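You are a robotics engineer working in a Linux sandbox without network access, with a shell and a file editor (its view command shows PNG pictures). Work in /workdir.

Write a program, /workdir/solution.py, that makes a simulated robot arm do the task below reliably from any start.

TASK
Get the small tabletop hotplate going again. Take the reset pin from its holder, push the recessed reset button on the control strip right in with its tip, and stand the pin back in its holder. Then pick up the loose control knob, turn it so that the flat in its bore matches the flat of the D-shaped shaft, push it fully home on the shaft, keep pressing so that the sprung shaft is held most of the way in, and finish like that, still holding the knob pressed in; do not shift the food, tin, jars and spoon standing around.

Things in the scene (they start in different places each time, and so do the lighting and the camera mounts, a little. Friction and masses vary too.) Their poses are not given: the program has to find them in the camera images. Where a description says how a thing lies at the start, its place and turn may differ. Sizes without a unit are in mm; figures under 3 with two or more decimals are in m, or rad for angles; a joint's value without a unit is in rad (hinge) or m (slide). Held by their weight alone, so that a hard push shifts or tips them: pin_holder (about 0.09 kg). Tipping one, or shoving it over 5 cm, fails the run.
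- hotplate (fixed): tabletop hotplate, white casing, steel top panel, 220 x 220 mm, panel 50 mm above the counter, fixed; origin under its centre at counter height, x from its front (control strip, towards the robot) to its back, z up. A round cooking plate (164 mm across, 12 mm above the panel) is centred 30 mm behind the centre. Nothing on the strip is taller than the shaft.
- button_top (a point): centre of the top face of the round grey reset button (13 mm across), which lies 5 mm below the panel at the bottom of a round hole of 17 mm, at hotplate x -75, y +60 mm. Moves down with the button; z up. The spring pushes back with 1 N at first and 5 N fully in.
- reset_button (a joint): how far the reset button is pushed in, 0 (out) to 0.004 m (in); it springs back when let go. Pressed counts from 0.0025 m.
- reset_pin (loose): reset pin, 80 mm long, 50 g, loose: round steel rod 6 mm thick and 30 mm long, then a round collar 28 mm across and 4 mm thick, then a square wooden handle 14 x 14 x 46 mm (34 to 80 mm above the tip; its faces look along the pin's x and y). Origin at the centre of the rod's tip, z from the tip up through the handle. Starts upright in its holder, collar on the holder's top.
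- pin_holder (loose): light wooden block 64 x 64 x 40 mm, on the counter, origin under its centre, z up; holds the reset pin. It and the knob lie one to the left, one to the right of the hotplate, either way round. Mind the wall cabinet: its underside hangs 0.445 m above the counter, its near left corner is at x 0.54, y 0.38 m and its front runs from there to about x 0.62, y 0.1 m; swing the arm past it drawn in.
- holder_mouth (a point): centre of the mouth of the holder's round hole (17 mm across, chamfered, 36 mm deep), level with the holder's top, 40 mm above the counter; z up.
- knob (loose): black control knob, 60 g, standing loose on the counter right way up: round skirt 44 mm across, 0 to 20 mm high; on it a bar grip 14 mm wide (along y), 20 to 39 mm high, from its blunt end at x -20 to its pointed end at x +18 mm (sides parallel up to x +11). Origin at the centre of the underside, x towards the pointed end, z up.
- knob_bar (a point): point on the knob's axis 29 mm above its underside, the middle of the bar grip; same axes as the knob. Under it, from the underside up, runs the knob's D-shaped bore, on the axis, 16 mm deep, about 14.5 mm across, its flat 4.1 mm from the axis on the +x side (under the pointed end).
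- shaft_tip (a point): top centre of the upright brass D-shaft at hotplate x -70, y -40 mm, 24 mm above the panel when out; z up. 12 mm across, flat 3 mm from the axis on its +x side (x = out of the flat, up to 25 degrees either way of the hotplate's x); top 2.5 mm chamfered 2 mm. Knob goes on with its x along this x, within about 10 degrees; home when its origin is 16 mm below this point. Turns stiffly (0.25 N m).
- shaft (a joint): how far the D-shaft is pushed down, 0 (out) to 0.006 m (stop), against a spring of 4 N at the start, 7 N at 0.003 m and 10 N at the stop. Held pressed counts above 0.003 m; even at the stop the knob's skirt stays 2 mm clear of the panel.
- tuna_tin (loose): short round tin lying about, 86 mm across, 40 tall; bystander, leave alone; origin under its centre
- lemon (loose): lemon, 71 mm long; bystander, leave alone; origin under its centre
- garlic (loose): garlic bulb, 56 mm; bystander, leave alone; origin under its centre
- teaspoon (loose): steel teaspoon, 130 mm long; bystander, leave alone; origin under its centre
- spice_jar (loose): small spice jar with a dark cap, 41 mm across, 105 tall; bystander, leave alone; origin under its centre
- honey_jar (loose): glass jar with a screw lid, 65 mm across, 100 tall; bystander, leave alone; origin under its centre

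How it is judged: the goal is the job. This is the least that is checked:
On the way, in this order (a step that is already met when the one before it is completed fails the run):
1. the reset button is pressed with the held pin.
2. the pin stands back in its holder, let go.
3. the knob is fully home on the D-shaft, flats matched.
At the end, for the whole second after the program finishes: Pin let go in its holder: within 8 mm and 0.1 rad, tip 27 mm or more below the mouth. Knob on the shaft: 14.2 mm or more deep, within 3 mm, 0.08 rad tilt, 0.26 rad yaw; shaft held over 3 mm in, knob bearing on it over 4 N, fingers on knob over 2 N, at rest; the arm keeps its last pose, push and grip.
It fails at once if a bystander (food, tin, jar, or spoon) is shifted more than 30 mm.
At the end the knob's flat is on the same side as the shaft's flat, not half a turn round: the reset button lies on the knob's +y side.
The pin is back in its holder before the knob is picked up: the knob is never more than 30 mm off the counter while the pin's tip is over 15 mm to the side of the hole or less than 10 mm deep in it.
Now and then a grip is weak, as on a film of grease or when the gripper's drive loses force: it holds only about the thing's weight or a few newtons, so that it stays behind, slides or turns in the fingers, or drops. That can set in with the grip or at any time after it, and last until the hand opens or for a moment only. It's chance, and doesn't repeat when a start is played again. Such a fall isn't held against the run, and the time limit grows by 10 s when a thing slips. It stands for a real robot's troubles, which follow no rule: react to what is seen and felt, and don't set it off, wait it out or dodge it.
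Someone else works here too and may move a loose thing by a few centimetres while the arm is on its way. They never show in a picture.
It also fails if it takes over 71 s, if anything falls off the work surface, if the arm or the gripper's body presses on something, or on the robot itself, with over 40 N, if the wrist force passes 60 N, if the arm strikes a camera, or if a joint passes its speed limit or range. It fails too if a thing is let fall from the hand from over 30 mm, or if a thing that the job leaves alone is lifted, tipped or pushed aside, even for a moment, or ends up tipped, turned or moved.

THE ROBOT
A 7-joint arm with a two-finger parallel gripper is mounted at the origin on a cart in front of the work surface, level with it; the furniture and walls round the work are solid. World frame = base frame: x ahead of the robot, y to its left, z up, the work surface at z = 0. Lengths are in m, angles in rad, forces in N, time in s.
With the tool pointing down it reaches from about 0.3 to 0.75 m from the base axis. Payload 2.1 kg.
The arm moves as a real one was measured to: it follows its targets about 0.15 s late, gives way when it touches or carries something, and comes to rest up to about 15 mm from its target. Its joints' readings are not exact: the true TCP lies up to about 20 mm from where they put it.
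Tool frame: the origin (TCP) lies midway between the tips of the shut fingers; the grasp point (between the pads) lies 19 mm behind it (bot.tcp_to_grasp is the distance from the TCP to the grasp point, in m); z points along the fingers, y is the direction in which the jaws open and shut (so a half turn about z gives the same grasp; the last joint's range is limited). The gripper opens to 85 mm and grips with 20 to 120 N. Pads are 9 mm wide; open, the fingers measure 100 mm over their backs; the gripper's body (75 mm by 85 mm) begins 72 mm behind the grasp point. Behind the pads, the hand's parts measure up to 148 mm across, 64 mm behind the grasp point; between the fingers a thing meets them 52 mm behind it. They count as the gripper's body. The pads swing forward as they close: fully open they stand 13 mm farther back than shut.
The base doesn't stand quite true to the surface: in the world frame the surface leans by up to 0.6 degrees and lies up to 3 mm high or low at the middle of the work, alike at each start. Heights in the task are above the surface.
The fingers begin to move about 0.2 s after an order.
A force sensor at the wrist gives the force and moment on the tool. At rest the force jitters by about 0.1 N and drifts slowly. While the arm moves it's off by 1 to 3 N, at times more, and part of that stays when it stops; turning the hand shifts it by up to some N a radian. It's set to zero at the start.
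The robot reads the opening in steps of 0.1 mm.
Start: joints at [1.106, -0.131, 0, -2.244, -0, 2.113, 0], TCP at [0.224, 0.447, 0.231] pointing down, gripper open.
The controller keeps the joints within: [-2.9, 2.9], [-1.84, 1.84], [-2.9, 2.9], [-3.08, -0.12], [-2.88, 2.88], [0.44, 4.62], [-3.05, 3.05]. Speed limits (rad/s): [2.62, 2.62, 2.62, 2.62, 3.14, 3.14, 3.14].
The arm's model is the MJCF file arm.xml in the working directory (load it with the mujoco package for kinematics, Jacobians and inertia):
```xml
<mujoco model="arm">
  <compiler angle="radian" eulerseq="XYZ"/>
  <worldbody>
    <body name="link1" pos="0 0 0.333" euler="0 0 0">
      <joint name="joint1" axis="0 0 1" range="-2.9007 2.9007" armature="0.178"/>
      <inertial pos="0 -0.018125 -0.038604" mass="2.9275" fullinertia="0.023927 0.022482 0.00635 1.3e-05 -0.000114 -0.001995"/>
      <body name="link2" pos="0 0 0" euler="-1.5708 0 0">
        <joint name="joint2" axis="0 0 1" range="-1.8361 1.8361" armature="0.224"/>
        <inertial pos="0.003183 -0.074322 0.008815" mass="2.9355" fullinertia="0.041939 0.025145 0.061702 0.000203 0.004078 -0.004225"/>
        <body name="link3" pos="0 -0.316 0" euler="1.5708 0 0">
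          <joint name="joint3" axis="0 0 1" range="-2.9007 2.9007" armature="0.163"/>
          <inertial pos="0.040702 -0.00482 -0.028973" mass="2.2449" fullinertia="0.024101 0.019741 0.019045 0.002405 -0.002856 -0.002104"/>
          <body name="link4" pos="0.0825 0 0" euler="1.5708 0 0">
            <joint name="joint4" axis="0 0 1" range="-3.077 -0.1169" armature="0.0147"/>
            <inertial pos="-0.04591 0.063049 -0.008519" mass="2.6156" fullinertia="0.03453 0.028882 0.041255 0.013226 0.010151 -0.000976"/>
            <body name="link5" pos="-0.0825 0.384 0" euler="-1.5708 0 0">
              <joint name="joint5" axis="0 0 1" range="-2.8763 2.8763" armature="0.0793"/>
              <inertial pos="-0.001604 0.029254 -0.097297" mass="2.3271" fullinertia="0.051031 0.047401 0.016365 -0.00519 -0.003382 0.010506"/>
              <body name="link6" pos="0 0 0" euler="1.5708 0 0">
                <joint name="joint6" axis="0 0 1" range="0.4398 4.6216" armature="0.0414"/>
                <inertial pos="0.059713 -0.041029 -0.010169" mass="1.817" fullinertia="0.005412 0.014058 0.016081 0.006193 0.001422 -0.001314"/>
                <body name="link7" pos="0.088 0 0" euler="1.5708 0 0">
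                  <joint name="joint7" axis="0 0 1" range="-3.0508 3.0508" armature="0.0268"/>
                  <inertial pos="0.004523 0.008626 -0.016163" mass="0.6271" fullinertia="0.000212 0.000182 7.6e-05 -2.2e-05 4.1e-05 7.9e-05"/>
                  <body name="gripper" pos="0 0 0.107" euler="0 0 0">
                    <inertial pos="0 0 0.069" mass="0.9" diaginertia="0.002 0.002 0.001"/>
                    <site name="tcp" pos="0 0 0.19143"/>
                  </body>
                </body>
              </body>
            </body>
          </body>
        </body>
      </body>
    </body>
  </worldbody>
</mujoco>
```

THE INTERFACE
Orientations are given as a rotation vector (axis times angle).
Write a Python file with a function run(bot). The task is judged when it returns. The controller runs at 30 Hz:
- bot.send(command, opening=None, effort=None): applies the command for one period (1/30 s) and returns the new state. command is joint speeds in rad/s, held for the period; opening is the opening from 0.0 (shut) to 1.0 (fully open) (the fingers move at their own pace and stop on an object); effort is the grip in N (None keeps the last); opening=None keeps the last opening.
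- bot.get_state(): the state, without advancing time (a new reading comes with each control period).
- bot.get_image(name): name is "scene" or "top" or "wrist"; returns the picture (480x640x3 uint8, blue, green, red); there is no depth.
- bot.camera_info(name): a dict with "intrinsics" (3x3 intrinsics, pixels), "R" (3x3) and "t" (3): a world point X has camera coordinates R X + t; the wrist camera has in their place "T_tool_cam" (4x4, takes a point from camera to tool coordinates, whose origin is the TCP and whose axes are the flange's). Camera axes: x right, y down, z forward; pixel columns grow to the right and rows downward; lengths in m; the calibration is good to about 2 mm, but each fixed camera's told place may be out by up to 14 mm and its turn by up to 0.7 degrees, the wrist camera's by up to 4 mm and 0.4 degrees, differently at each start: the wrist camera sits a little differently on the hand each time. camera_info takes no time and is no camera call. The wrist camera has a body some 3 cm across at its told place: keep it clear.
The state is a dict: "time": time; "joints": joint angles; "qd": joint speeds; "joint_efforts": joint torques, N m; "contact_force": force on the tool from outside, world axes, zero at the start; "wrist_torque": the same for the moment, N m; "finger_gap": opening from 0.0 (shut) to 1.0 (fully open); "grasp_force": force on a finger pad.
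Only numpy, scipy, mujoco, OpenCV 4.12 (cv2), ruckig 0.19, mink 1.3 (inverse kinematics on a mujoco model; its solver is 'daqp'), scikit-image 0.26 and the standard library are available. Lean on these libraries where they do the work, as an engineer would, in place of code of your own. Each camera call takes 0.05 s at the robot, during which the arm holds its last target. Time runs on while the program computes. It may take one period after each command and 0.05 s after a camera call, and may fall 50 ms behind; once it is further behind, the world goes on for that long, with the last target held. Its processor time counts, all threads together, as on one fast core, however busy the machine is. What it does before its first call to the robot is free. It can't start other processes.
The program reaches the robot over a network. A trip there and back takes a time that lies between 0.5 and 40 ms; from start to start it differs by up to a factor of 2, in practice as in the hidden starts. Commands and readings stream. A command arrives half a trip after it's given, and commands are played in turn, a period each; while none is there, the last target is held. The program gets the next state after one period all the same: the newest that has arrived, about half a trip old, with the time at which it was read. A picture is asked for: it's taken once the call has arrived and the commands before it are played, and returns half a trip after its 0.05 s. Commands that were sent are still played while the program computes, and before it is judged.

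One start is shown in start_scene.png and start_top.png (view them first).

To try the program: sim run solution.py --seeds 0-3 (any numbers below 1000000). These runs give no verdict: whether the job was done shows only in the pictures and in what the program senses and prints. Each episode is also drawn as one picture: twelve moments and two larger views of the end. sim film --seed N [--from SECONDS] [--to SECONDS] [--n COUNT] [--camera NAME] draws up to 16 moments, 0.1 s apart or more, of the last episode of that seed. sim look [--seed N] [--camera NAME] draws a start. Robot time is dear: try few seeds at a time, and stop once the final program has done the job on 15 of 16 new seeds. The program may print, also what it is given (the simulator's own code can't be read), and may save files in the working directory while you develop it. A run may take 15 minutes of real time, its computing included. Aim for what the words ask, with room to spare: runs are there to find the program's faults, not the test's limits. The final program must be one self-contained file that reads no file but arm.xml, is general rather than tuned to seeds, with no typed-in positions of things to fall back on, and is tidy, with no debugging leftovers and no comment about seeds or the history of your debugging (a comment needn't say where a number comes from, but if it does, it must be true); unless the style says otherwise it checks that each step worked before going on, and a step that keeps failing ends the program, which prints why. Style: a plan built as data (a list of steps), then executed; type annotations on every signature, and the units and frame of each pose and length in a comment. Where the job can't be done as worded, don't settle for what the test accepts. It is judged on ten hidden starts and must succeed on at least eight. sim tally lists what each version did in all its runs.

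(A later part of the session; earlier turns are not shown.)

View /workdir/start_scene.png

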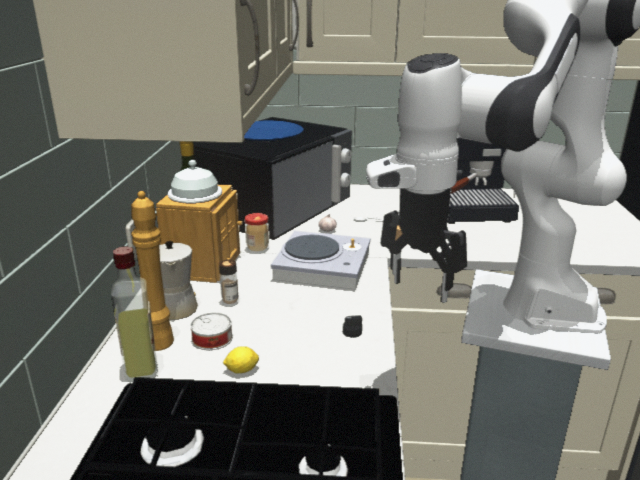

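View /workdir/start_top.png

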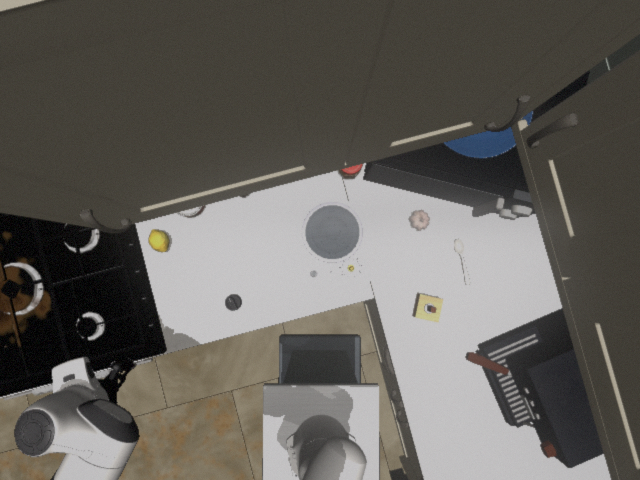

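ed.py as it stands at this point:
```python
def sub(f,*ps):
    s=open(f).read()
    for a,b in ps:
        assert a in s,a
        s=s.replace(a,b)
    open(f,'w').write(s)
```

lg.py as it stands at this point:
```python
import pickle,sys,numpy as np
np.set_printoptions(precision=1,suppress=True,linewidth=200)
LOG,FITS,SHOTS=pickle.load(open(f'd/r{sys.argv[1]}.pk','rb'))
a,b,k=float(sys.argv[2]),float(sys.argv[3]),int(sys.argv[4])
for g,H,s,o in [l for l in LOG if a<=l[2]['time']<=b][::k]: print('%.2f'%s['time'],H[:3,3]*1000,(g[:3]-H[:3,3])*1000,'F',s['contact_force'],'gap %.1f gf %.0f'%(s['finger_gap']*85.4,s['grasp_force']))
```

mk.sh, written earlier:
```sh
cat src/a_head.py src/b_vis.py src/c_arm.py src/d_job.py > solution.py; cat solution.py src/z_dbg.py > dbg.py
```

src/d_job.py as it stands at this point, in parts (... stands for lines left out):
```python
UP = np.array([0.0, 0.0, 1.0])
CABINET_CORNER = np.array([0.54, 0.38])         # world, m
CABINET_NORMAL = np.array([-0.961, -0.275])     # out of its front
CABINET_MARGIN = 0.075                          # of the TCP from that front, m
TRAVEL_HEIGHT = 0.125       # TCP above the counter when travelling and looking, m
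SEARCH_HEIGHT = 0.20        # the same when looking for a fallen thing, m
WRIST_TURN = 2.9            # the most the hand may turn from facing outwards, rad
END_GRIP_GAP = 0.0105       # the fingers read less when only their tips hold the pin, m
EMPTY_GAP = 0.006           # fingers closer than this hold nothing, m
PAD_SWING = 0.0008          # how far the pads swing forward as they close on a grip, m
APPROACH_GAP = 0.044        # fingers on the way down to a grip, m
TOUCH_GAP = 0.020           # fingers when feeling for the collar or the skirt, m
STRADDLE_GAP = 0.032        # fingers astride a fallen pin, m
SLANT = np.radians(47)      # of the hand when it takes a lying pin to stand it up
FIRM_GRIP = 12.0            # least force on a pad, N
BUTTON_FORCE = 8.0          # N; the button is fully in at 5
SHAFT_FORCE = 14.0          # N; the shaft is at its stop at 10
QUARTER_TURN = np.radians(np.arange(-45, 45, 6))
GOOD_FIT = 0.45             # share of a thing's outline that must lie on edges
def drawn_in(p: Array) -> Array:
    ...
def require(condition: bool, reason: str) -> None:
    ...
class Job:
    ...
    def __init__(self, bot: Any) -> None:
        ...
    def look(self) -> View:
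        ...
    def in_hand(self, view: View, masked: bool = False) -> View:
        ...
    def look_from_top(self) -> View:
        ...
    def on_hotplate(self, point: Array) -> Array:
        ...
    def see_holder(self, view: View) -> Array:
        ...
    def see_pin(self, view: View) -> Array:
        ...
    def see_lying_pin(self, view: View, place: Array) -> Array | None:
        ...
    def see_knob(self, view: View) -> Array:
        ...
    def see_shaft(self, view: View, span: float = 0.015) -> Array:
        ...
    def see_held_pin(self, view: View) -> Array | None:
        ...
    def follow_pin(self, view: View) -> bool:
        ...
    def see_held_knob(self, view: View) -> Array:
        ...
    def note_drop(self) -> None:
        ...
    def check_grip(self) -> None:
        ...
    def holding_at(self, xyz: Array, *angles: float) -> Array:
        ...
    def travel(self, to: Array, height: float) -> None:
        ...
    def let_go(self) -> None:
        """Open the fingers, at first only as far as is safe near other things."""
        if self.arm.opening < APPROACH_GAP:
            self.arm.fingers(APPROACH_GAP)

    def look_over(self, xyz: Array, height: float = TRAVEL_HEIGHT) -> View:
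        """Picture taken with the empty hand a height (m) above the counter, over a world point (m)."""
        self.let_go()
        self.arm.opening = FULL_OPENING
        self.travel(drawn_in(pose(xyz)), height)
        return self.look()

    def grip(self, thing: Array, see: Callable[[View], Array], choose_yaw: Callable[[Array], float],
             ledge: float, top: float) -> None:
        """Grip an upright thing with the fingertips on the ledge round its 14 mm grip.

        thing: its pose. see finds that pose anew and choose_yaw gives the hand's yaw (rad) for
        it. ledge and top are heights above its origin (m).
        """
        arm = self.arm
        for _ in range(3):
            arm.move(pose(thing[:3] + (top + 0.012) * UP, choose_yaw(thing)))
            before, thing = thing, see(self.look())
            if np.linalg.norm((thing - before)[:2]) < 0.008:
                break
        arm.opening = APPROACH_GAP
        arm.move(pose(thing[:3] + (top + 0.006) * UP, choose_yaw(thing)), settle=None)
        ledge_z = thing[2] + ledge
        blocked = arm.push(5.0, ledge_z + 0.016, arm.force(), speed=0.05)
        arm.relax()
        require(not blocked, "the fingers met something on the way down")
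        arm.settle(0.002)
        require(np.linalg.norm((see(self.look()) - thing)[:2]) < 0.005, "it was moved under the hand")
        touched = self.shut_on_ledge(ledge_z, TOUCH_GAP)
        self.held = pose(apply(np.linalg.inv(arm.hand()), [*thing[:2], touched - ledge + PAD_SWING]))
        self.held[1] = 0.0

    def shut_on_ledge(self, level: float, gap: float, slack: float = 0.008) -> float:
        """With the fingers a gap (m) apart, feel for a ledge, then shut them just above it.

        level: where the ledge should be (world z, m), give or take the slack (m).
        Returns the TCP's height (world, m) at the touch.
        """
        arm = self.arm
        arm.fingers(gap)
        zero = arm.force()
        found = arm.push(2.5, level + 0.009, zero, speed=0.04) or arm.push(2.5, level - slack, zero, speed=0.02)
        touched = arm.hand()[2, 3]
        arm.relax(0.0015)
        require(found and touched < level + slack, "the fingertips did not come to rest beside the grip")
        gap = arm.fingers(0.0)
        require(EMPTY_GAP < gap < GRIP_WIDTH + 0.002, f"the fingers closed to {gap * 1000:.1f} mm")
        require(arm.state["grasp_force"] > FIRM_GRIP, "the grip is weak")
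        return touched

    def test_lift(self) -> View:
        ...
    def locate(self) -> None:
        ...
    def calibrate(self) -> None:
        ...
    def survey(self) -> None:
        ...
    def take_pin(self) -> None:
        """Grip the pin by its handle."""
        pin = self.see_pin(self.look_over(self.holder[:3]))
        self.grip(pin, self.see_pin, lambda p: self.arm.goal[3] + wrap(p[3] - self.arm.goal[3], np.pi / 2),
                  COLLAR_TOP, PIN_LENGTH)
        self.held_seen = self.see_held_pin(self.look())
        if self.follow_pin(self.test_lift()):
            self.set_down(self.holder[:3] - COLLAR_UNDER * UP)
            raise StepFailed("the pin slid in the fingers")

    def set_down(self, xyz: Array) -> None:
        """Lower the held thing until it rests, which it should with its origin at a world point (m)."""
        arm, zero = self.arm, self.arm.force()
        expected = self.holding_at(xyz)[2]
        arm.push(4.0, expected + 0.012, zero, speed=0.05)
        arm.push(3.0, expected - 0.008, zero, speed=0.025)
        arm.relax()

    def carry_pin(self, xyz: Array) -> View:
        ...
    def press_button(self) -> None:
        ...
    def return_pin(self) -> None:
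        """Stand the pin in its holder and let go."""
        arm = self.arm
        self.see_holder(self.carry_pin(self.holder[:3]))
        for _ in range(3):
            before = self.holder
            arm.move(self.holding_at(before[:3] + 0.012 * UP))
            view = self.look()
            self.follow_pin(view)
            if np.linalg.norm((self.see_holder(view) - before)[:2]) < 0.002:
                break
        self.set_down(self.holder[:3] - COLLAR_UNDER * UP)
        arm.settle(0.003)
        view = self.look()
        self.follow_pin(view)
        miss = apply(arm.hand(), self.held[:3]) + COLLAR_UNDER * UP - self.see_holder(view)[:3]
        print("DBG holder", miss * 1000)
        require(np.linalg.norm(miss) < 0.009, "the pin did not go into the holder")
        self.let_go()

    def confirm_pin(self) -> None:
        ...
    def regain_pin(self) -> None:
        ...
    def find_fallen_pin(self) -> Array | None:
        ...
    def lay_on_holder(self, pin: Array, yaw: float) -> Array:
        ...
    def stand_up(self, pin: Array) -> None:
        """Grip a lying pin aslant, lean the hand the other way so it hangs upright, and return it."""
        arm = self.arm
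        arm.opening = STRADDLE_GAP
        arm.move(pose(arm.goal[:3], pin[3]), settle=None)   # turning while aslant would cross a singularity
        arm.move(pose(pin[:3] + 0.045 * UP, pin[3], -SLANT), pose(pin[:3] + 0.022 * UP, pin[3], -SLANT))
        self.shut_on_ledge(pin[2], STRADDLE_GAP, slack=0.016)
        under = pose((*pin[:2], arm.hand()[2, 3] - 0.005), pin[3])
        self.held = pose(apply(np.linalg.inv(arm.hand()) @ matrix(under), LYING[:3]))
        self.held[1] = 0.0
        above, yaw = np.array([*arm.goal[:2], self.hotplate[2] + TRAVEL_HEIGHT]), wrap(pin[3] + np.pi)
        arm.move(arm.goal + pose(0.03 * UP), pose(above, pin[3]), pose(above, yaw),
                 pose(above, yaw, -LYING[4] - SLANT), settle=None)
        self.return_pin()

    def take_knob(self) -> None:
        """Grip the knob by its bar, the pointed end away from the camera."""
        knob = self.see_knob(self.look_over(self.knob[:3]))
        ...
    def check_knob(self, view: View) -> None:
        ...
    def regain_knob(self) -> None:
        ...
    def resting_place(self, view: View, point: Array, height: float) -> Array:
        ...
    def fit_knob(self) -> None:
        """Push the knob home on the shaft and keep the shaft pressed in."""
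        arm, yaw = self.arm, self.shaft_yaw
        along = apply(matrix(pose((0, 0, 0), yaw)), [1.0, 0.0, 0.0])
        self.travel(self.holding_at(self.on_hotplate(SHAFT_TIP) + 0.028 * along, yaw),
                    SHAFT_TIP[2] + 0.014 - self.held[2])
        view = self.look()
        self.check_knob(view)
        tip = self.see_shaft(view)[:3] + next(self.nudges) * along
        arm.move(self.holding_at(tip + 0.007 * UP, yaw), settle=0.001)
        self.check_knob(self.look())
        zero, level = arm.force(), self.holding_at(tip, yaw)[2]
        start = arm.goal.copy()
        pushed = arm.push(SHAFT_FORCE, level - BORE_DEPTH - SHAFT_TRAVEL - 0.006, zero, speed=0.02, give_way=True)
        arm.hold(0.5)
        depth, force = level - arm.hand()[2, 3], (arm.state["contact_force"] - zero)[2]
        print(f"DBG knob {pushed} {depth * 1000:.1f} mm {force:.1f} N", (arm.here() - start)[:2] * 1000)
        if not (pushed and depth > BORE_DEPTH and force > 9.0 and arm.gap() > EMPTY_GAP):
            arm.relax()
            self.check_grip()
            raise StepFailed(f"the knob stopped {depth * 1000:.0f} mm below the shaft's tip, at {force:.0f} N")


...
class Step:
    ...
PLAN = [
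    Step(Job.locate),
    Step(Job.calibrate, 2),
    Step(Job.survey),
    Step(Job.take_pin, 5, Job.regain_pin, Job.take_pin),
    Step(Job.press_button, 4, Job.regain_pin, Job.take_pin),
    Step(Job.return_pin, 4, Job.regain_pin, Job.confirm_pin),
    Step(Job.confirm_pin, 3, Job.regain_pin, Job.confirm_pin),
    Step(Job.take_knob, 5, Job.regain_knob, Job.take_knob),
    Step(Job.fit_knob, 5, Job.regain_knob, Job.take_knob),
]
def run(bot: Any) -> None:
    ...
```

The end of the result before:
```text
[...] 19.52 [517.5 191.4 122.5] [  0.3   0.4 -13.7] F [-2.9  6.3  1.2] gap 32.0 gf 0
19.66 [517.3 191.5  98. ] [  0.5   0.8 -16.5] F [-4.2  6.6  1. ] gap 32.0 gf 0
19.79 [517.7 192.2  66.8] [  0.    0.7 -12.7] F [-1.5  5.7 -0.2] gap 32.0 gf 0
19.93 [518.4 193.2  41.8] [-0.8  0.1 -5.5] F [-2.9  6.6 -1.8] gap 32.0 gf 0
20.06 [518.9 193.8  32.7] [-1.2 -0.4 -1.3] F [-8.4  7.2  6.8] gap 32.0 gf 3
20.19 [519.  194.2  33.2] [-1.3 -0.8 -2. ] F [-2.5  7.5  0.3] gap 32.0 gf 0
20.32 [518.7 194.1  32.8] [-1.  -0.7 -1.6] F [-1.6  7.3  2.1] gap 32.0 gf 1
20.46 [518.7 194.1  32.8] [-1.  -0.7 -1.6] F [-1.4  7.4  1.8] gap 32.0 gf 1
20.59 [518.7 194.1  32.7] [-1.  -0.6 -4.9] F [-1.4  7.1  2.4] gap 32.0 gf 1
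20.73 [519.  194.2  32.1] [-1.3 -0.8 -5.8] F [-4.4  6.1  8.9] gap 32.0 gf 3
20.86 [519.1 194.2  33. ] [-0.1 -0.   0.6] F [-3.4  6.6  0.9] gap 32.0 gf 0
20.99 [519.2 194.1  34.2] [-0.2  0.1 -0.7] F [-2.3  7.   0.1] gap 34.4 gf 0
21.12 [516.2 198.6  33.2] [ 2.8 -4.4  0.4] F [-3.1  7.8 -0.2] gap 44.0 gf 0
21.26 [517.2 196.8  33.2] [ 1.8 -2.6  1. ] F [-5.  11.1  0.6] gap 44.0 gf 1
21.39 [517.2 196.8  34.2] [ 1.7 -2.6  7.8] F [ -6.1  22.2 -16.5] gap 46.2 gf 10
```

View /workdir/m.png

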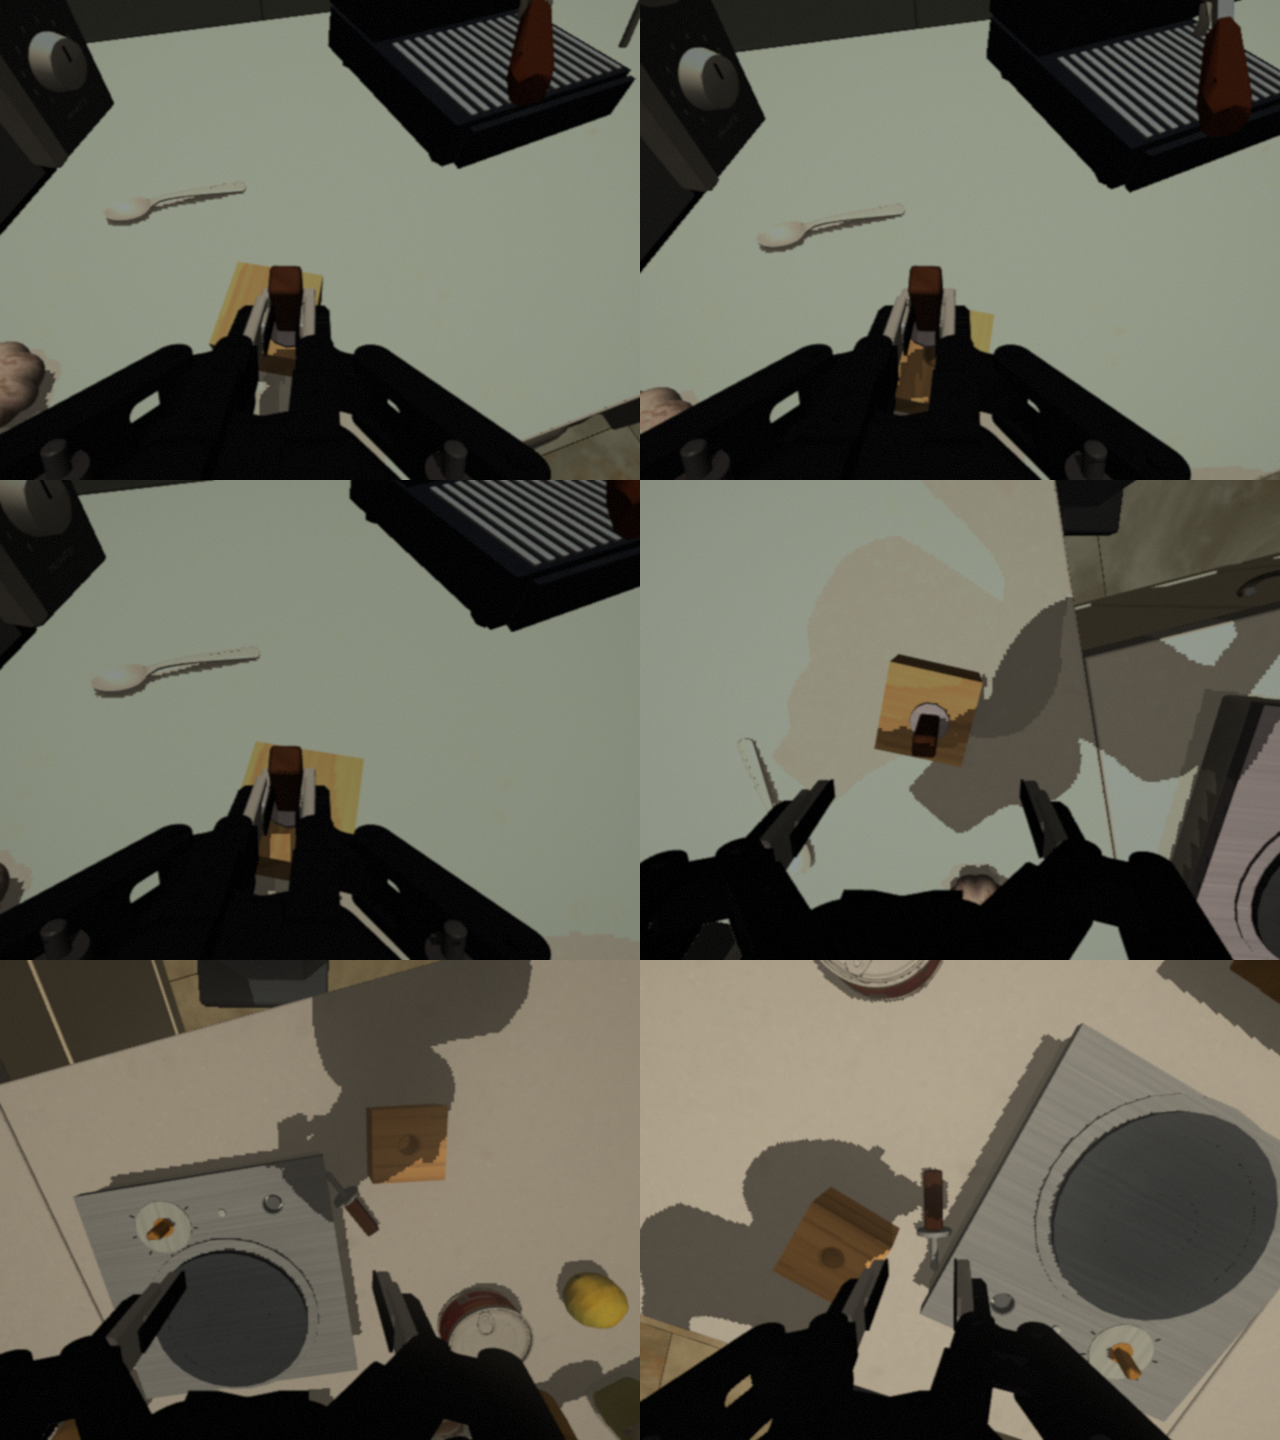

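```bash
cd /workdir; python - <<'E'
from ed import sub
sub('src/d_job.py',('''                 pose(above, yaw, -LYING[4] - SLANT), settle=None)
        self.return_pin()
''','''                 pose(above, yaw, -LYING[4] - SLANT), settle=None)
        # The slanted hand hides the holder from above, so it is seen from farther back.
        self.see_holder(self.carry_pin(apply(matrix(pose(self.holder[:3], yaw)), [0.085, 0, 0])))
        arm.move(self.holding_at(self.holder[:3] + 0.045 * UP), self.holding_at(self.holder[:3] + 0.015 * UP))
        self.insert_pin()
'''),('''                break
        self.set_down(self.holder[:3] - COLLAR_UNDER * UP)
        arm.settle(0.003)
''','''                break
        self.insert_pin()

    def insert_pin(self) -> None:
        """Lower the pin from just above the holder's mouth, see that it is in, and let go."""
        arm = self.arm
        self.set_down(self.holder[:3] - COLLAR_UNDER * UP)
        arm.settle(0.003)
'''),("np.linalg.norm(miss) < 0.009,","np.linalg.norm(miss[:2]) < 0.009 and abs(miss[2]) < 0.013,"),("expected - 0.008, zero","expected - 0.014, zero"),
('''        """Open the fingers, at first only as far as is safe near other things."""
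        if self.arm.opening < APPROACH_GAP:
            self.arm.fingers(APPROACH_GAP)
''','''        """Open the fingers only as far as is safe near other things."""
        if self.arm.opening < STRADDLE_GAP:
            self.arm.fingers(STRADDLE_GAP)
'''),('''        self.let_go()
        self.arm.opening = FULL_OPENING
        self.travel(drawn_in(pose(xyz)), height)
''','''        arm = self.arm
        self.let_go()
        if arm.goal[2] < self.hotplate[2] + 0.09:
            arm.move(pose((*arm.goal[:2], self.hotplate[2] + 0.10), *arm.goal[3:]), settle=None)
        if abs(arm.goal[4]) > 0.1:
            arm.move(pose(arm.goal[:3], arm.goal[3]), settle=None)
        arm.opening = FULL_OPENING
        self.travel(drawn_in(pose(xyz)), height)
'''),('''        pushed = arm.push(SHAFT_FORCE, level - BORE_DEPTH - SHAFT_TRAVEL - 0.006, zero, speed=0.02, give_way=True)
        arm.hold(0.5)
        depth, force = level - arm.hand()[2, 3], (arm.state["contact_force"] - zero)[2]
''','''        for _ in range(3):      # friction in the joints lets some of the push go at first
            pushed = arm.push(SHAFT_FORCE, level - BORE_DEPTH - SHAFT_TRAVEL - 0.006, zero, 0.02, give_way=True)
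            arm.hold(0.5)
            depth, force = level - arm.hand()[2, 3], (arm.state["contact_force"] - zero)[2]
            if not pushed or force > SHAFT_FORCE - 2.0:
                break
'''),("force > 9.0","force > 8.0"))
E
sh mk.sh;  (cat dbg.py; echo "CASES=[]; FORCED={57401:('return_pin',1.0),57622:('press_button',1.3),15387:('fit_knob',0.8),11756:('fit_knob',1.7)}"; cat src/z_drop.py) > drop.py; sim run drop.py --seeds 2,3,6,4
```

```text
seed 2: stopped at 71.00 s: out of time (71.0 s, 1.91 s of it while the program computed)
  peaks (forces smoothed over 0.04 s; joint_speed as a share of its limit): {'wrist_N': 10.33, 'joint_speed': 0.69}; upsets: ['knob was moved 19 mm at 67.1 s']
  printed:
    drop press_button 1.3
    0.0 s: locate done
    2.3 s: calibrate done
    4.7 s: survey done
    13.1 s: take_pin done
    15.4 s: press_button failed: it slipped out of the fingers
    DBG holder [-0.6 -0.9 -3.9]
    42.8 s: regain_pin done
    53.4 s: take_pin done
    DBG button True 1.9 mm
    58.0 s: press_button done
    DBG holder [1.7 0.4 1.4]
    63.5 s: return_pin done
    65.3 s: confirm_pin done
seed 3: ran (68.31 s, 1.63 s of it while the program computed)
  peaks (forces smoothed over 0.04 s; joint_speed as a share of its limit): {'wrist_N': 15.26, 'joint_speed': 0.69}; upsets: ['knob was moved 25 mm at 1.9 s']
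  printed:
    drop return_pin 1.0
    0.0 s: locate done
    2.3 s: calibrate done
    4.8 s: survey done
    13.3 s: take_pin done
    DBG button True 2.0 mm
    17.8 s: press_button done
    19.8 s: return_pin failed: it slipped out of the fingers
    DBG holder [-1.3 -0.9 -4.7]
    48.4 s: regain_pin done
    52.6 s: confirm_pin done
    60.6 s: take_knob done
    DBG knob True 18.2 mm 12.7 N [-0.3  0.2]
    67.0 s: fit_knob done
    tag 57401 lean [19.2 16.4  0. ] hotplate [514.4 -28.3   6.8  23.9] shaft 9 knob [ 445.1 -319.1    6.4] -32 holder [385.6 272.1  47.3]
    support brate 0.93 held_knob 0.85 held_pin 0.54 holder 0.77 knob 0.73 lying_pin 0.14 pin 0.24 shaft 0.98 ey 0.95
seed 6: ran (52.94 s, 1.01 s of it while the program computed)
  peaks (forces smoothed over 0.04 s; joint_speed as a share of its limit): {'wrist_N': 15.09, 'joint_speed': 0.43}
  printed:
    drop fit_knob 0.8
    0.0 s: locate done
    2.2 s: calibrate done
    4.6 s: survey done
    12.8 s: take_pin done
    DBG button True 1.9 mm
    17.5 s: press_button done
    DBG holder [ 0.9 -0.5  1.3]
    23.1 s: return_pin done
    25.1 s: confirm_pin done
    33.2 s: take_knob done
    35.6 s: fit_knob failed: it slipped out of the fingers
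    38.3 s: regain_knob done
    45.1 s: take_knob done
    DBG knob True 18.6 mm 13.8 N [-0.3  0.4]
    51.6 s: fit_knob done
    tag 15387 lean [32.1 19.6  0. ] hotplate [549.5 -19.5   7.  -56.1] shaft -17 knob [488.9 256.3   6.1] -10 holder [ 462.6 -322.3   48. ]
    support brate 0.92 held_knob 0.82 held_pin 1.00 holder 0.78 knob 0.72 pin 0.66 shaft 0.98 ey 0.76
seed 4: ran (47.5 s, 1.06 s of it while the program computed)
  peaks (forces smoothed over 0.04 s; joint_speed as a share of its limit): {'wrist_N': 7.7, 'joint_speed': 0.43}
  printed:
    drop fit_knob 1.7
    0.0 s: locate done
    2.1 s: calibrate done
    4.6 s: survey done
    13.2 s: take_pin done
    the pin slid -3 mm in the fingers
    DBG button True 1.5 mm
    17.7 s: press_button done
    DBG holder [1.5 0.  1. ]
    23.2 s: return_pin done
    25.4 s: confirm_pin done
    33.6 s: take_knob done
    35.8 s: fit_knob failed: the knob moved in the fingers
    43.9 s: regain_knob done
    45.1 s: take_knob failed: no upright knob is in sight
    45.3 s: take_knob failed: no upright knob is in sight
    45.6 s: take_knob failed: no upright knob is in sight
    45.9 s: take_knob failed: no upright knob is in sight
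    46.1 s: take_knob failed: no upright knob is in sight
    giving up: take_knob keeps failing
    tag 11756 lean [23.6 17.5  0. ] hotplate [ 549.8  -22.     6.8 -174. ] shaft 9 knob [505.4 -46.2  56.8] 0 holder [420.2 298.9  47.9]
    support brate 0.95 held_knob 0.47 held_pin 1.00 holder 0.45 knob 0.40 pin 0.71 shaft 0.93 ey 0.84
seed 2 drawn, picture: /workdir/pics/film_36_2.png
seed 3 drawn, picture: /workdir/pics/film_36_3.png
seed 4 drawn, picture: /workdir/pics/film_36_4.png
seed 6 drawn, picture: /workdir/pics/film_36_6.png
4 run
```

```bash
cd /workdir; python - <<'E'
import pickle,cv2,numpy as np
LOG,FITS,SHOTS=pickle.load(open(f'd/r11756.pk','rb')); S=[s for s in SHOTS if 33<s[0]<45.2]; print([(round(s[0],1),round(s[6]*1e3,1)) for s in S]); T=[s[1] for s in S][-4:]
cv2.imwrite('m.png',np.vstack([np.hstack(T[i:i+2]) for i in (0,2)]))
E
python lg.py 11756 35 42 6 | cut -c1-90; python lg.py 15387 4.6 25 5 | cut -c1-100
```

View /workdir/m.png

```text
[(33.6, 10.9), (35.8, 9.9), (43.9, 85.4), (45.1, 85.4)]
35.02 [ 501.5 -125.   116.4] [-0.3 24.  -0.2] F [ 0.5  4.  -0.5] gap 10.9 gf 60
35.23 [501.3 -66.3 116. ] [-0.  10.7  0.2] F [ 0.8  4.2 -0.5] gap 10.9 gf 60
35.42 [501.3 -45.2 116.3] [ 0.1  0.2 -0.1] F [-0.5  3.8 -0.7] gap 10.9 gf 60
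35.62 [501.5 -44.8 116.5] [-0.1 -0.1 -0.3] F [-0.   2.7 -0.1] gap 17.1 gf 0
35.89 [501.4 -44.8 116.7] [ 0.1 -0.1  0.2] F [-0.2  2.9 -0.1] gap 0.1 gf 0
36.09 [501.5 -44.9 121.5] [-0.1  0.1  5.5] F [-0.4  3.4 -0.4] gap 0.0 gf 0
36.29 [501.4 -45.7 133.4] [-0.1 -4.5 -1.7] F [0.3 3.6 1.4] gap 0.0 gf 0
36.49 [500.2 -64.8 132. ] [  0.9 -20.5  -0.3] F [-0.2  4.5 -0.3] gap 0.0 gf 0
36.69 [ 501.4 -125.   132.2] [ -0.4 -29.4  -0.4] F [-1.1  4.2 -0.1] gap 0.0 gf 0
36.89 [ 501.8 -202.5  132.1] [ -0.9 -28.1  -0.4] F [ 0.4  2.8 -1.2] gap 0.0 gf 0
37.09 [ 501.6 -268.   131.8] [ -0.9 -14.6  -0. ] F [ 1.6  0.7 -1.4] gap 0.0 gf 0
37.29 [ 500.9 -296.6  131.9] [-0.4 -1.4 -0.1] F [-0.8  1.8 -0.4] gap 0.0 gf 0
37.49 [ 500.9 -297.9  131.8] [-0.4 -0.5 -0. ] F [ 0.1  2.6 -0.1] gap 0.0 gf 0
37.69 [ 500.8 -298.2  131.3] [-0.3 -0.2 -2.6] F [ 0.3  2.8 -0.1] gap 0.0 gf 0
37.89 [ 500.5 -297.7  118.2] [ -0.   -0.7 -14.1] F [-0.4  2.4  1. ] gap 0.0 gf 0
38.09 [ 500.6 -297.6   81.2] [-0.1 -0.8 -9.7] F [0.1 2.3 0.2] gap 0.0 gf 0
38.29 [ 501.6 -298.6   58.8] [-1.1  0.2  0.3] F [-0.1  2.7 -1.2] gap 0.0 gf 0
38.49 [ 501.6 -298.7   59. ] [-1.1  0.3 -0.1] F [-0.2  2.9  0.1] gap 0.0 gf 0
38.69 [ 501.  -298.3   59. ] [-0.5 -0.1 -1.7] F [-0.2  2.7 -0. ] gap 0.0 gf 0
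38.89 [ 499.9 -297.8   54.8] [ 0.5 -0.6 -7.5] F [-0.6  3.  -0.5] gap 0.0 gf 0
39.09 [ 499.7 -297.5   42. ] [ 0.7 -0.9 -4.8] F [0.7 2.9 0.2] gap 0.0 gf 0
39.29 [ 500.6 -297.8   32.1] [-0.1 -0.6 -0.7] F [-0.2  3.1 -0.8] gap 0.0 gf 0
39.49 [ 500.8 -298.2   28.7] [-0.3 -0.2 -2.2] F [ 0.   2.7 -0.1] gap 0.0 gf 0
39.69 [ 500.8 -298.1   24.7] [-0.3 -0.3 -3.1] F [0.1 2.7 0.8] gap 0.0 gf 0
39.89 [ 500.7 -297.9   19.3] [-0.2 -0.5 -2.5] F [-0.2  3.2 -0.4] gap 0.0 gf 0
40.09 [ 500.6 -297.9   14.5] [-0.1 -0.5 -2.6] F [-0.1  2.7  0.1] gap 0.0 gf 0
40.29 [ 500.7 -298.    12.8] [-0.2  0.1  1.7] F [0.2 1.9 0.1] gap 0.0 gf 0
40.49 [ 500.7 -298.1   15.5] [-0.2  0.2 -1. ] F [-0.1  2.3  0.1] gap 22.1 gf 0
40.69 [ 500.7 -298.    15.3] [-0.1  0.1 -0.8] F [ 0.1  2.7 -0. ] gap 32.0 gf 0
40.89 [ 500.8 -298.1   16.3] [-0.2  0.2  6.6] F [-0.2  2.6 -1.4] gap 32.0 gf 0
41.09 [ 501.4 -298.7   39.9] [-0.8  0.8 16.9] F [-1.1  3.8 -1.5] gap 32.0 gf 0
41.29 [ 501.1 -297.8   84.4] [-0.5 -0.1  9.3] F [0.8 2.7 0.8] gap 32.0 gf 0
41.49 [ 499.8 -297.2  106.7] [ 0.8 -0.7 -0.2] F [0.5 2.7 0.7] gap 32.0 gf 0
41.69 [ 499.8 -297.3  106.6] [ 0.7 -0.6  0.8] F [ 0.1  2.6 -0.4] gap 32.0 gf 0
41.89 [ 501.4 -298.3  112.6] [-0.8  0.4 11.8] F [-0.   2.5 -0.6] gap 44.1 gf 0
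4.67 [452.4 -55.5 105.6] [-0.  -0.3 -0.5] F [ 1.7 -3.2  0.4] gap 85.4 gf 0
4.84 [452.3 -55.7 105.8] [ 0.1 -0.2  4.4] F [ 2.  -2.6 -0.8] gap 85.4 gf 0
5.01 [452.7 -55.9 116.8] [-0.3  0.1  7.2] F [ 2.4 -2.7 -0.3] gap 85.4 gf 0
5.17 [452.3 -56.2 131.6] [ 1.1 -1.2 -0.6] F [ 2.  -3.1  0.8] gap 85.4 gf 0
5.34 [453.1 -61.6 132. ] [  2.7 -12.1  -1. ] F [ 1.9 -1.  -0.9] gap 85.4 gf 0
5.51 [456.6 -91.7 130.6] [  1.7 -24.9   0.4] F [ 2.8 -1.1  1.6] gap 85.4 gf 0
5.67 [ 460.5 -148.7  131.4] [  0.2 -30.4  -0.3] F [ 2.3 -1.6  1.8] gap 85.4 gf 0
5.84 [ 462.8 -215.1  131.3] [  0.3 -28.9  -0.3] F [ 1.1 -3.2 -0.2] gap 85.4 gf 0
6.01 [ 465.4 -274.2  131.1] [  0.1 -19.    0. ] F [ 1.6 -3.8  0.3] gap 85.4 gf 0
6.17 [ 467.2 -310.4  130.9] [ 0.8 -5.4  0.2] F [ 1.5 -4.5 -0.4] gap 85.4 gf 0
6.34 [ 469.4 -319.8  131.1] [0.3 0.4 0. ] F [ 1.8 -2.8  0.1] gap 85.4 gf 0
6.51 [ 469.7 -319.3  130.9] [-0.1 -0.1  0.2] F [ 1.3 -2.7 -0.2] gap 85.4 gf 0
6.88 [ 469.8 -319.3  130.5] [-1.3 -0.5 -2.5] F [ 2.  -2.7  0.2] gap 85.4 gf 0
7.05 [ 466.2 -320.8  123. ] [-2.  -0.6 -6.7] F [ 1.2 -2.4  1.3] gap 85.4 gf 0
7.22 [ 461.5 -322.7  110. ] [0.5 0.4 0.1] F [ 1.5 -3.3 -1. ] gap 85.4 gf 0
7.38 [ 462.4 -322.8  109.2] [-0.5  0.5  0.9] F [ 2.  -3.2  0.4] gap 85.4 gf 0
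7.55 [ 462.8 -322.4  110.2] [-0.9  0.2 -0.2] F [ 1.8 -3.4  0.1] gap 85.4 gf 0
7.92 [ 462.4 -322.1  109.9] [-0.5 -0.1 -0.6] F [ 1.9 -2.9  0.3] gap 85.4 gf 0
8.08 [ 461.7 -321.6  107.6] [ 0.1 -0.4 -2.8] F [ 1.7 -3.6  0. ] gap 78.3 gf 0
8.25 [ 461.4 -321.3  104.2] [ 0.3 -0.7  0.2] F [ 2.2 -3.1 -0.6] gap 53.3 gf 0
8.42 [ 461.8 -321.6  104.2] [-0.1 -0.4 -6.4] F [ 1.9 -2.6  1. ] gap 44.0 gf 0
8.58 [ 461.2 -321.4   95.5] [ 0.5 -0.6 -6.1] F [ 1.7 -2.9  0.9] gap 44.0 gf 0
8.75 [ 461.6 -321.3   84.5] [ 0.1 -0.7 -3.5] F [ 1.6 -3.1  0.5] gap 44.0 gf 0
8.92 [ 462.3 -321.9   76.2] [-0.5 -0.2 -3.5] F [ 1.6 -3.1  0.2] gap 44.0 gf 0
9.08 [ 462.  -322.    68.4] [-0.3 -0.  -4. ] F [ 2.2 -3.2  0.3] gap 44.0 gf 0
9.25 [ 461.8 -321.7   63.4] [ 0.2 -0.3  4.9] F [ 1.6 -3.6 -0.6] gap 44.0 gf 0
9.42 [ 463.3 -322.9   69.5] [-1.3  1.  -1.2] F [ 2.3 -3.4  0. ] gap 44.0 gf 0
9.58 [ 461.8 -321.9   69.8] [ 0.3 -0.  -1.4] F [ 2.2 -3.  -0.1] gap 44.0 gf 0
9.75 [ 461.5 -321.7   68.2] [ 0.5 -0.3  0.2] F [ 1.8 -3.4 -0.1] gap 44.0 gf 0
10.12 [ 462.4 -322.3   68.7] [-0.4  0.3 -0.4] F [ 1.6 -2.5  0.1] gap 44.0 gf 0
10.29 [ 462.4 -322.3   68.7] [-0.4  0.3 -0.4] F [ 1.7 -2.7 -0.1] gap 36.8 gf 0
10.46 [ 462.4 -322.3   68.7] [-0.4  0.3 -0.4] F [ 1.5 -2.7 -0. ] gap 20.0 gf 0
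10.62 [ 462.4 -322.3   68.7] [-0.4  0.3 -1.5] F [ 1.6 -2.6  0.2] gap 20.0 gf 0
10.79 [ 461.8 -321.8   66.7] [ 0.2 -0.1 -4.9] F [ 1.6 -3.3  0.4] gap 20.0 gf 0
10.96 [ 461.4 -321.3   59.5] [ 0.6 -0.6 -2.5] F [ 1.5 -3.1  0.4] gap 20.0 gf 0
11.12 [ 462.  -321.5   54.2] [-0.  -0.5  0. ] F [ 1.7 -3.3  0.2] gap 20.0 gf 0
11.29 [ 462.5 -321.7   53.2] [-0.5 -0.2 -0.9] F [ 1.5 -2.7  3.1] gap 20.0 gf 1
11.46 [ 462.5 -321.8   53.2] [-0.   0.   1.5] F [ 1.6 -2.6  2.9] gap 20.0 gf 1
11.62 [ 462.8 -322.    54.5] [-0.4  0.3  0.2] F [ 2.  -3.4  0. ] gap 17.6 gf 0
11.79 [ 462.4 -321.8   54.9] [ 0.1  0.1 -0.2] F [ 1.9 -3.2 -0.2] gap 12.7 gf 57
12.03 [ 462.4 -321.8   55. ] [0.1 0.  2.7] F [ 1.8 -3.1 -0.7] gap 12.7 gf 57
12.19 [ 462.6 -321.6   61.4] [-0.1 -0.1  6.9] F [ 1.7 -3.1 -0.8] gap 12.7 gf 57
12.36 [ 462.7 -321.8   72.9] [-0.2  0.1 -0.2] F [ 2.3 -3.9  1.2] gap 12.7 gf 57
12.53 [ 461.5 -321.    73.1] [ 1.  -0.7 -0.4] F [ 2.2 -3.2 -0.5] gap 12.7 gf 57
12.69 [ 461.6 -321.1   72.4] [ 0.8 -0.6  0.3] F [ 1.6 -3.5 -0.8] gap 12.7 gf 58
12.93 [ 462.2 -321.4   72.8] [ 0.3 -0.3  1.5] F [ 1.7 -3.1 -0.9] gap 12.7 gf 58
13.09 [ 462.9 -321.8   77.7] [-0.4  0.  11.4] F [ 2.3 -3.4 -2. ] gap 12.7 gf 58
13.26 [ 463.4 -322.2  101.3] [-0.9  0.5 12. ] F [ 1.1 -3.5 -1.9] gap 12.7 gf 58
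13.43 [ 462.5 -321.2  126.4] [-0.  -0.5  2.7] F [ 1.3 -2.9  0.2] gap 12.7 gf 58
13.59 [ 461.9 -320.   131.9] [ 2.2  3.5 -0.9] F [ 1.9 -3.8 -0.2] gap 12.7 gf 58
13.76 [ 464.8 -306.7  129.3] [ 1.2 16.8  1.7] F [ 1.7 -5.1  0.4] gap 12.7 gf 58
13.93 [ 468.7 -265.2  129.6] [-0.7 27.8  1.4] F [ 1.8 -5.1 -1.6] gap 12.7 gf 58
14.09 [ 470.4 -200.9  131.1] [-0.4 29.2 -0.1] F [ 1.1 -3.1 -0.5] gap 12.7 gf 58
14.26 [ 471.  -134.6  131.1] [ 0.8 29.5 -0.1] F [ 1.9 -3.8  0.3] gap 12.7 gf 58
14.43 [472.9 -69.3 130.6] [ 0.9 29.8  0.4] F [ 0.2 -3.1 -0.4] gap 12.7 gf 58
14.59 [474.7  -6.8 130.7] [ 0.9 20.   0.3] F [ 2.9 -1.7  0. ] gap 12.7 gf 58
14.76 [476.2  33.1 131.1] [ 1.4  6.6 -0.1] F [ 2.  -1.8 -0.5] gap 12.7 gf 58
14.93 [477.8  44.6 131.2] [ 1.4  0.5 -0.2] F [ 1.7 -2.6 -0.6] gap 12.7 gf 58
15.09 [478.6  44.9 131. ] [0.6 0.2 0. ] F [ 1.9 -3.5 -0.4] gap 12.7 gf 58
15.32 [478.6  44.9 130.8] [ 0.6  0.3 -1.4] F [ 2.  -3.4 -0.2] gap 12.7 gf 58
15.48 [478.4  44.8 125.1] [ 0.9  0.8 -8.3] F [ 0.8 -3.3  0.2] gap 12.7 gf 58
15.65 [478.5  45.  106.6] [ 0.7  1.2 -4.5] F [ 1.7 -2.6 -0.4] gap 12.7 gf 58
15.82 [479.3  45.5  96.5] [-0.1  0.8  2.5] F [ 2.2 -3.2 -1.5] gap 12.7 gf 58
15.98 [479.8  45.6  98.9] [-0.6  0.8  0.1] F [ 2.1 -3.2 -0.5] gap 12.7 gf 58
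16.15 [479.   45.6  99.5] [ 0.2  0.7 -0.5] F [ 1.2 -3.2 -0.1] gap 12.7 gf 58
16.32 [478.6  45.5  99. ] [ 0.6  0.8 -2.4] F [ 1.7 -3.4 -0.2] gap 12.7 gf 58
16.48 [478.7  45.8  95.2] [ 0.5  0.6 -2.8] F [ 2.  -2.8 -0.4] gap 12.7 gf 58
16.65 [478.7  46.   89.5] [ 0.5  0.3 -1.3] F [ 2.5 -3.8 -0.2] gap 12.7 gf 58
16.82 [479.3  46.2  86.1] [-0.1  0.1 -2.1] F [ 1.  -3.6  2.5] gap 12.7 gf 58
16.98 [479.4  46.2  84.7] [-0.2  0.1 -4.8] F [ 0.7 -3.1  4.2] gap 12.7 gf 58
17.15 [479.4  46.3  83.9] [-0.2  0.  -5.8] F [-0.1 -3.2  8.6] gap 12.7 gf 58
17.32 [479.4  46.3  83.9] [-0.2  0.  -5.8] F [-0.2 -3.3  8.4] gap 12.7 gf 58
17.54 [479.4  46.3  83.9] [0. 0. 0.] F [-0.3 -3.3  8.5] gap 12.7 gf 58
17.71 [480.3  46.2  86.2] [-0.9  0.1  3. ] F [ 1.5 -2.7  1.6] gap 12.7 gf 58
17.88 [479.9  45.8  97.5] [-0.4  0.5 10.9] F [ 2.8 -3.1 -0.8] gap 12.7 gf 58
18.04 [479.9  45.7 119.2] [-0.5  0.6  7.9] F [ 2.2 -3.3 -0.1] gap 12.7 gf 58
18.21 [479.1  45.7 132.9] [-0.9 -2.5 -0.9] F [ 2.1 -2.5  0.7] gap 12.7 gf 58
18.38 [476.1  36.5 130.8] [  0.3 -14.5   1.2] F [ 1.5 -1.3 -1. ] gap 12.7 gf 58
18.54 [475.5   0.3 130.4] [ -0.8 -26.3   1.5] F [ 1.6 -0.9 -1.2] gap 12.7 gf 58
18.71 [473.8 -60.1 132. ] [ -1.  -30.3  -0.1] F [ 3.6 -3.7  0.4] gap 12.7 gf 58
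18.88 [ 471.6 -126.1  132.3] [ -0.6 -30.9  -0.3] F [ 0.6 -3.5 -1.3] gap 12.7 gf 58
19.04 [ 470.3 -191.9  131.8] [ -1.  -31.5   0.1] F [ 1.5 -0.8  0.1] gap 12.7 gf 58
19.21 [ 468.5 -256.9  131.8] [ -1.  -23.6   0.2] F [-0.1 -3.6 -0.9] gap 12.7 gf 58
19.38 [ 466.2 -303.4  131.6] [-0.6 -9.9  0.3] F [ 2.1 -4.9 -0.6] gap 12.7 gf 58
19.54 [ 464.5 -320.8  131.6] [-0.6 -1.3  0.4] F [ 2.  -4.1 -0.4] gap 12.7 gf 58
19.71 [ 463.3 -321.9  131.3] [ 0.4 -0.4  0.6] F [ 2.  -3.  -0.2] gap 12.7 gf 58
20.05 [ 463.5 -322.   131.3] [ 0.1 -0.3  0. ] F [ 2.  -2.6 -0.1] gap 12.7 gf 58
20.22 [ 463.3 -321.7  128.3] [ 0.2 -0.6 -7.7] F [ 1.7 -3.4  1.4] gap 12.7 gf 58
20.38 [ 462.7 -321.3  111. ] [ 0.5 -1.1 -7.7] F [ 2.1 -2.4 -0.6] gap 12.7 gf 58
20.55 [ 463.1 -321.8   94.8] [ 0.  -0.6  1. ] F [ 1.7 -3.5 -1. ] gap 12.7 gf 58
20.72 [ 464.1 -322.6   94.7] [-1.   0.2  0.9] F [ 1.7 -3.2 -0.4] gap 12.7 gf 58
20.88 [ 463.6 -322.3   95.9] [-0.5 -0.1 -0.3] F [ 1.7 -3.2 -0.3] gap 12.7 gf 58
21.22 [ 462.9 -321.8   95.2] [ 0.3 -0.6 -1.3] F [ 1.8 -3.4 -0.8] gap 12.7 gf 58
21.38 [ 462.9 -321.7   92.7] [ 0.2 -0.6 -7.1] F [ 2.3 -2.8  0.4] gap 12.7 gf 58
21.55 [ 462.5 -321.    82. ] [ 0.7 -1.3 -4.7] F [ 1.9 -3.3 -0.4] gap 12.7 gf 58
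21.72 [ 462.9 -321.5   72.2] [ 0.2 -0.8 -3.2] F [ 1.1 -2.8 -0. ] gap 12.7 gf 58
21.88 [ 463.2 -322.1   64.3] [-0.1 -0.3 -3.6] F [ 1.9 -3.1  0.1] gap 12.7 gf 58
22.05 [ 463.3 -322.    57. ] [-0.2 -0.3 -0.1] F [ 1.4 -3.  -0.8] gap 12.7 gf 58
22.22 [ 464.  -322.4   54.8] [-0.8  0.  -1. ] F [ 1.6 -2.9  1.6] gap 12.7 gf 58
22.38 [ 464.1 -322.4   54.7] [ 0. -0.  0.] F [ 1.4 -2.8  2.6] gap 12.7 gf 58
22.72 [ 464.  -322.4   54.9] [ 0.   0.  -0.1] F [ 1.4 -2.7 -0.8] gap 12.7 gf 58
22.88 [ 464.  -322.4   54.9] [ 0.   0.  -0.1] F [ 1.4 -2.8 -0.3] gap 15.1 gf 0
23.05 [ 464.4 -322.7   55.2] [-0.3  0.2 -0.4] F [ 1.6 -3.   0.3] gap 32.0 gf 0
23.22 [ 464.2 -322.6   55.1] [-0.2  0.2  0.3] F [ 1.7 -3.2  0.2] gap 32.0 gf 0
23.38 [ 464.2 -322.7   57.8] [-0.1  0.3  8.9] F [ 1.4 -2.8 -0.8] gap 32.0 gf 0
23.55 [ 465.  -323.5   77.7] [-1.   1.1 11.3] F [ 1.8 -3.2  0.8] gap 32.0 gf 0
23.72 [ 464.2 -322.8  102. ] [-0.1  0.4  2.9] F [ 0.7 -3.2  1. ] gap 32.0 gf 0
23.88 [ 463.3 -322.1  108.6] [ 0.7 -0.4 -1.5] F [ 2.1 -3.  -0.4] gap 32.0 gf 0
24.05 [ 463.3 -321.9  107.1] [ 0.8 -0.6  3. ] F [ 1.8 -2.9 -0.4] gap 32.0 gf 0
24.22 [ 464.9 -322.8  115.1] [-0.8  0.4  7.9] F [ 1.5 -3.4 -0.6] gap 49.2 gf 0
24.38 [ 464.7 -322.8  130.5] [-0.8  0.5  1.1] F [ 2.  -3.4  1.9] gap 74.2 gf 0
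24.55 [ 463.  -321.8  133.2] [ 0.3 -0.4 -1.1] F [ 1.6 -3.1  0.1] gap 85.4 gf 0
24.72 [ 462.4 -321.3  131.5] [ 0.3 -0.7  0.5] F [ 1.1 -2.9  0.3] gap 85.4 gf 0
24.88 [ 462.7 -321.5  131.6] [-0.  -0.5  0.4] F [ 1.8 -2.9  0.1] gap 85.4 gf 0
```

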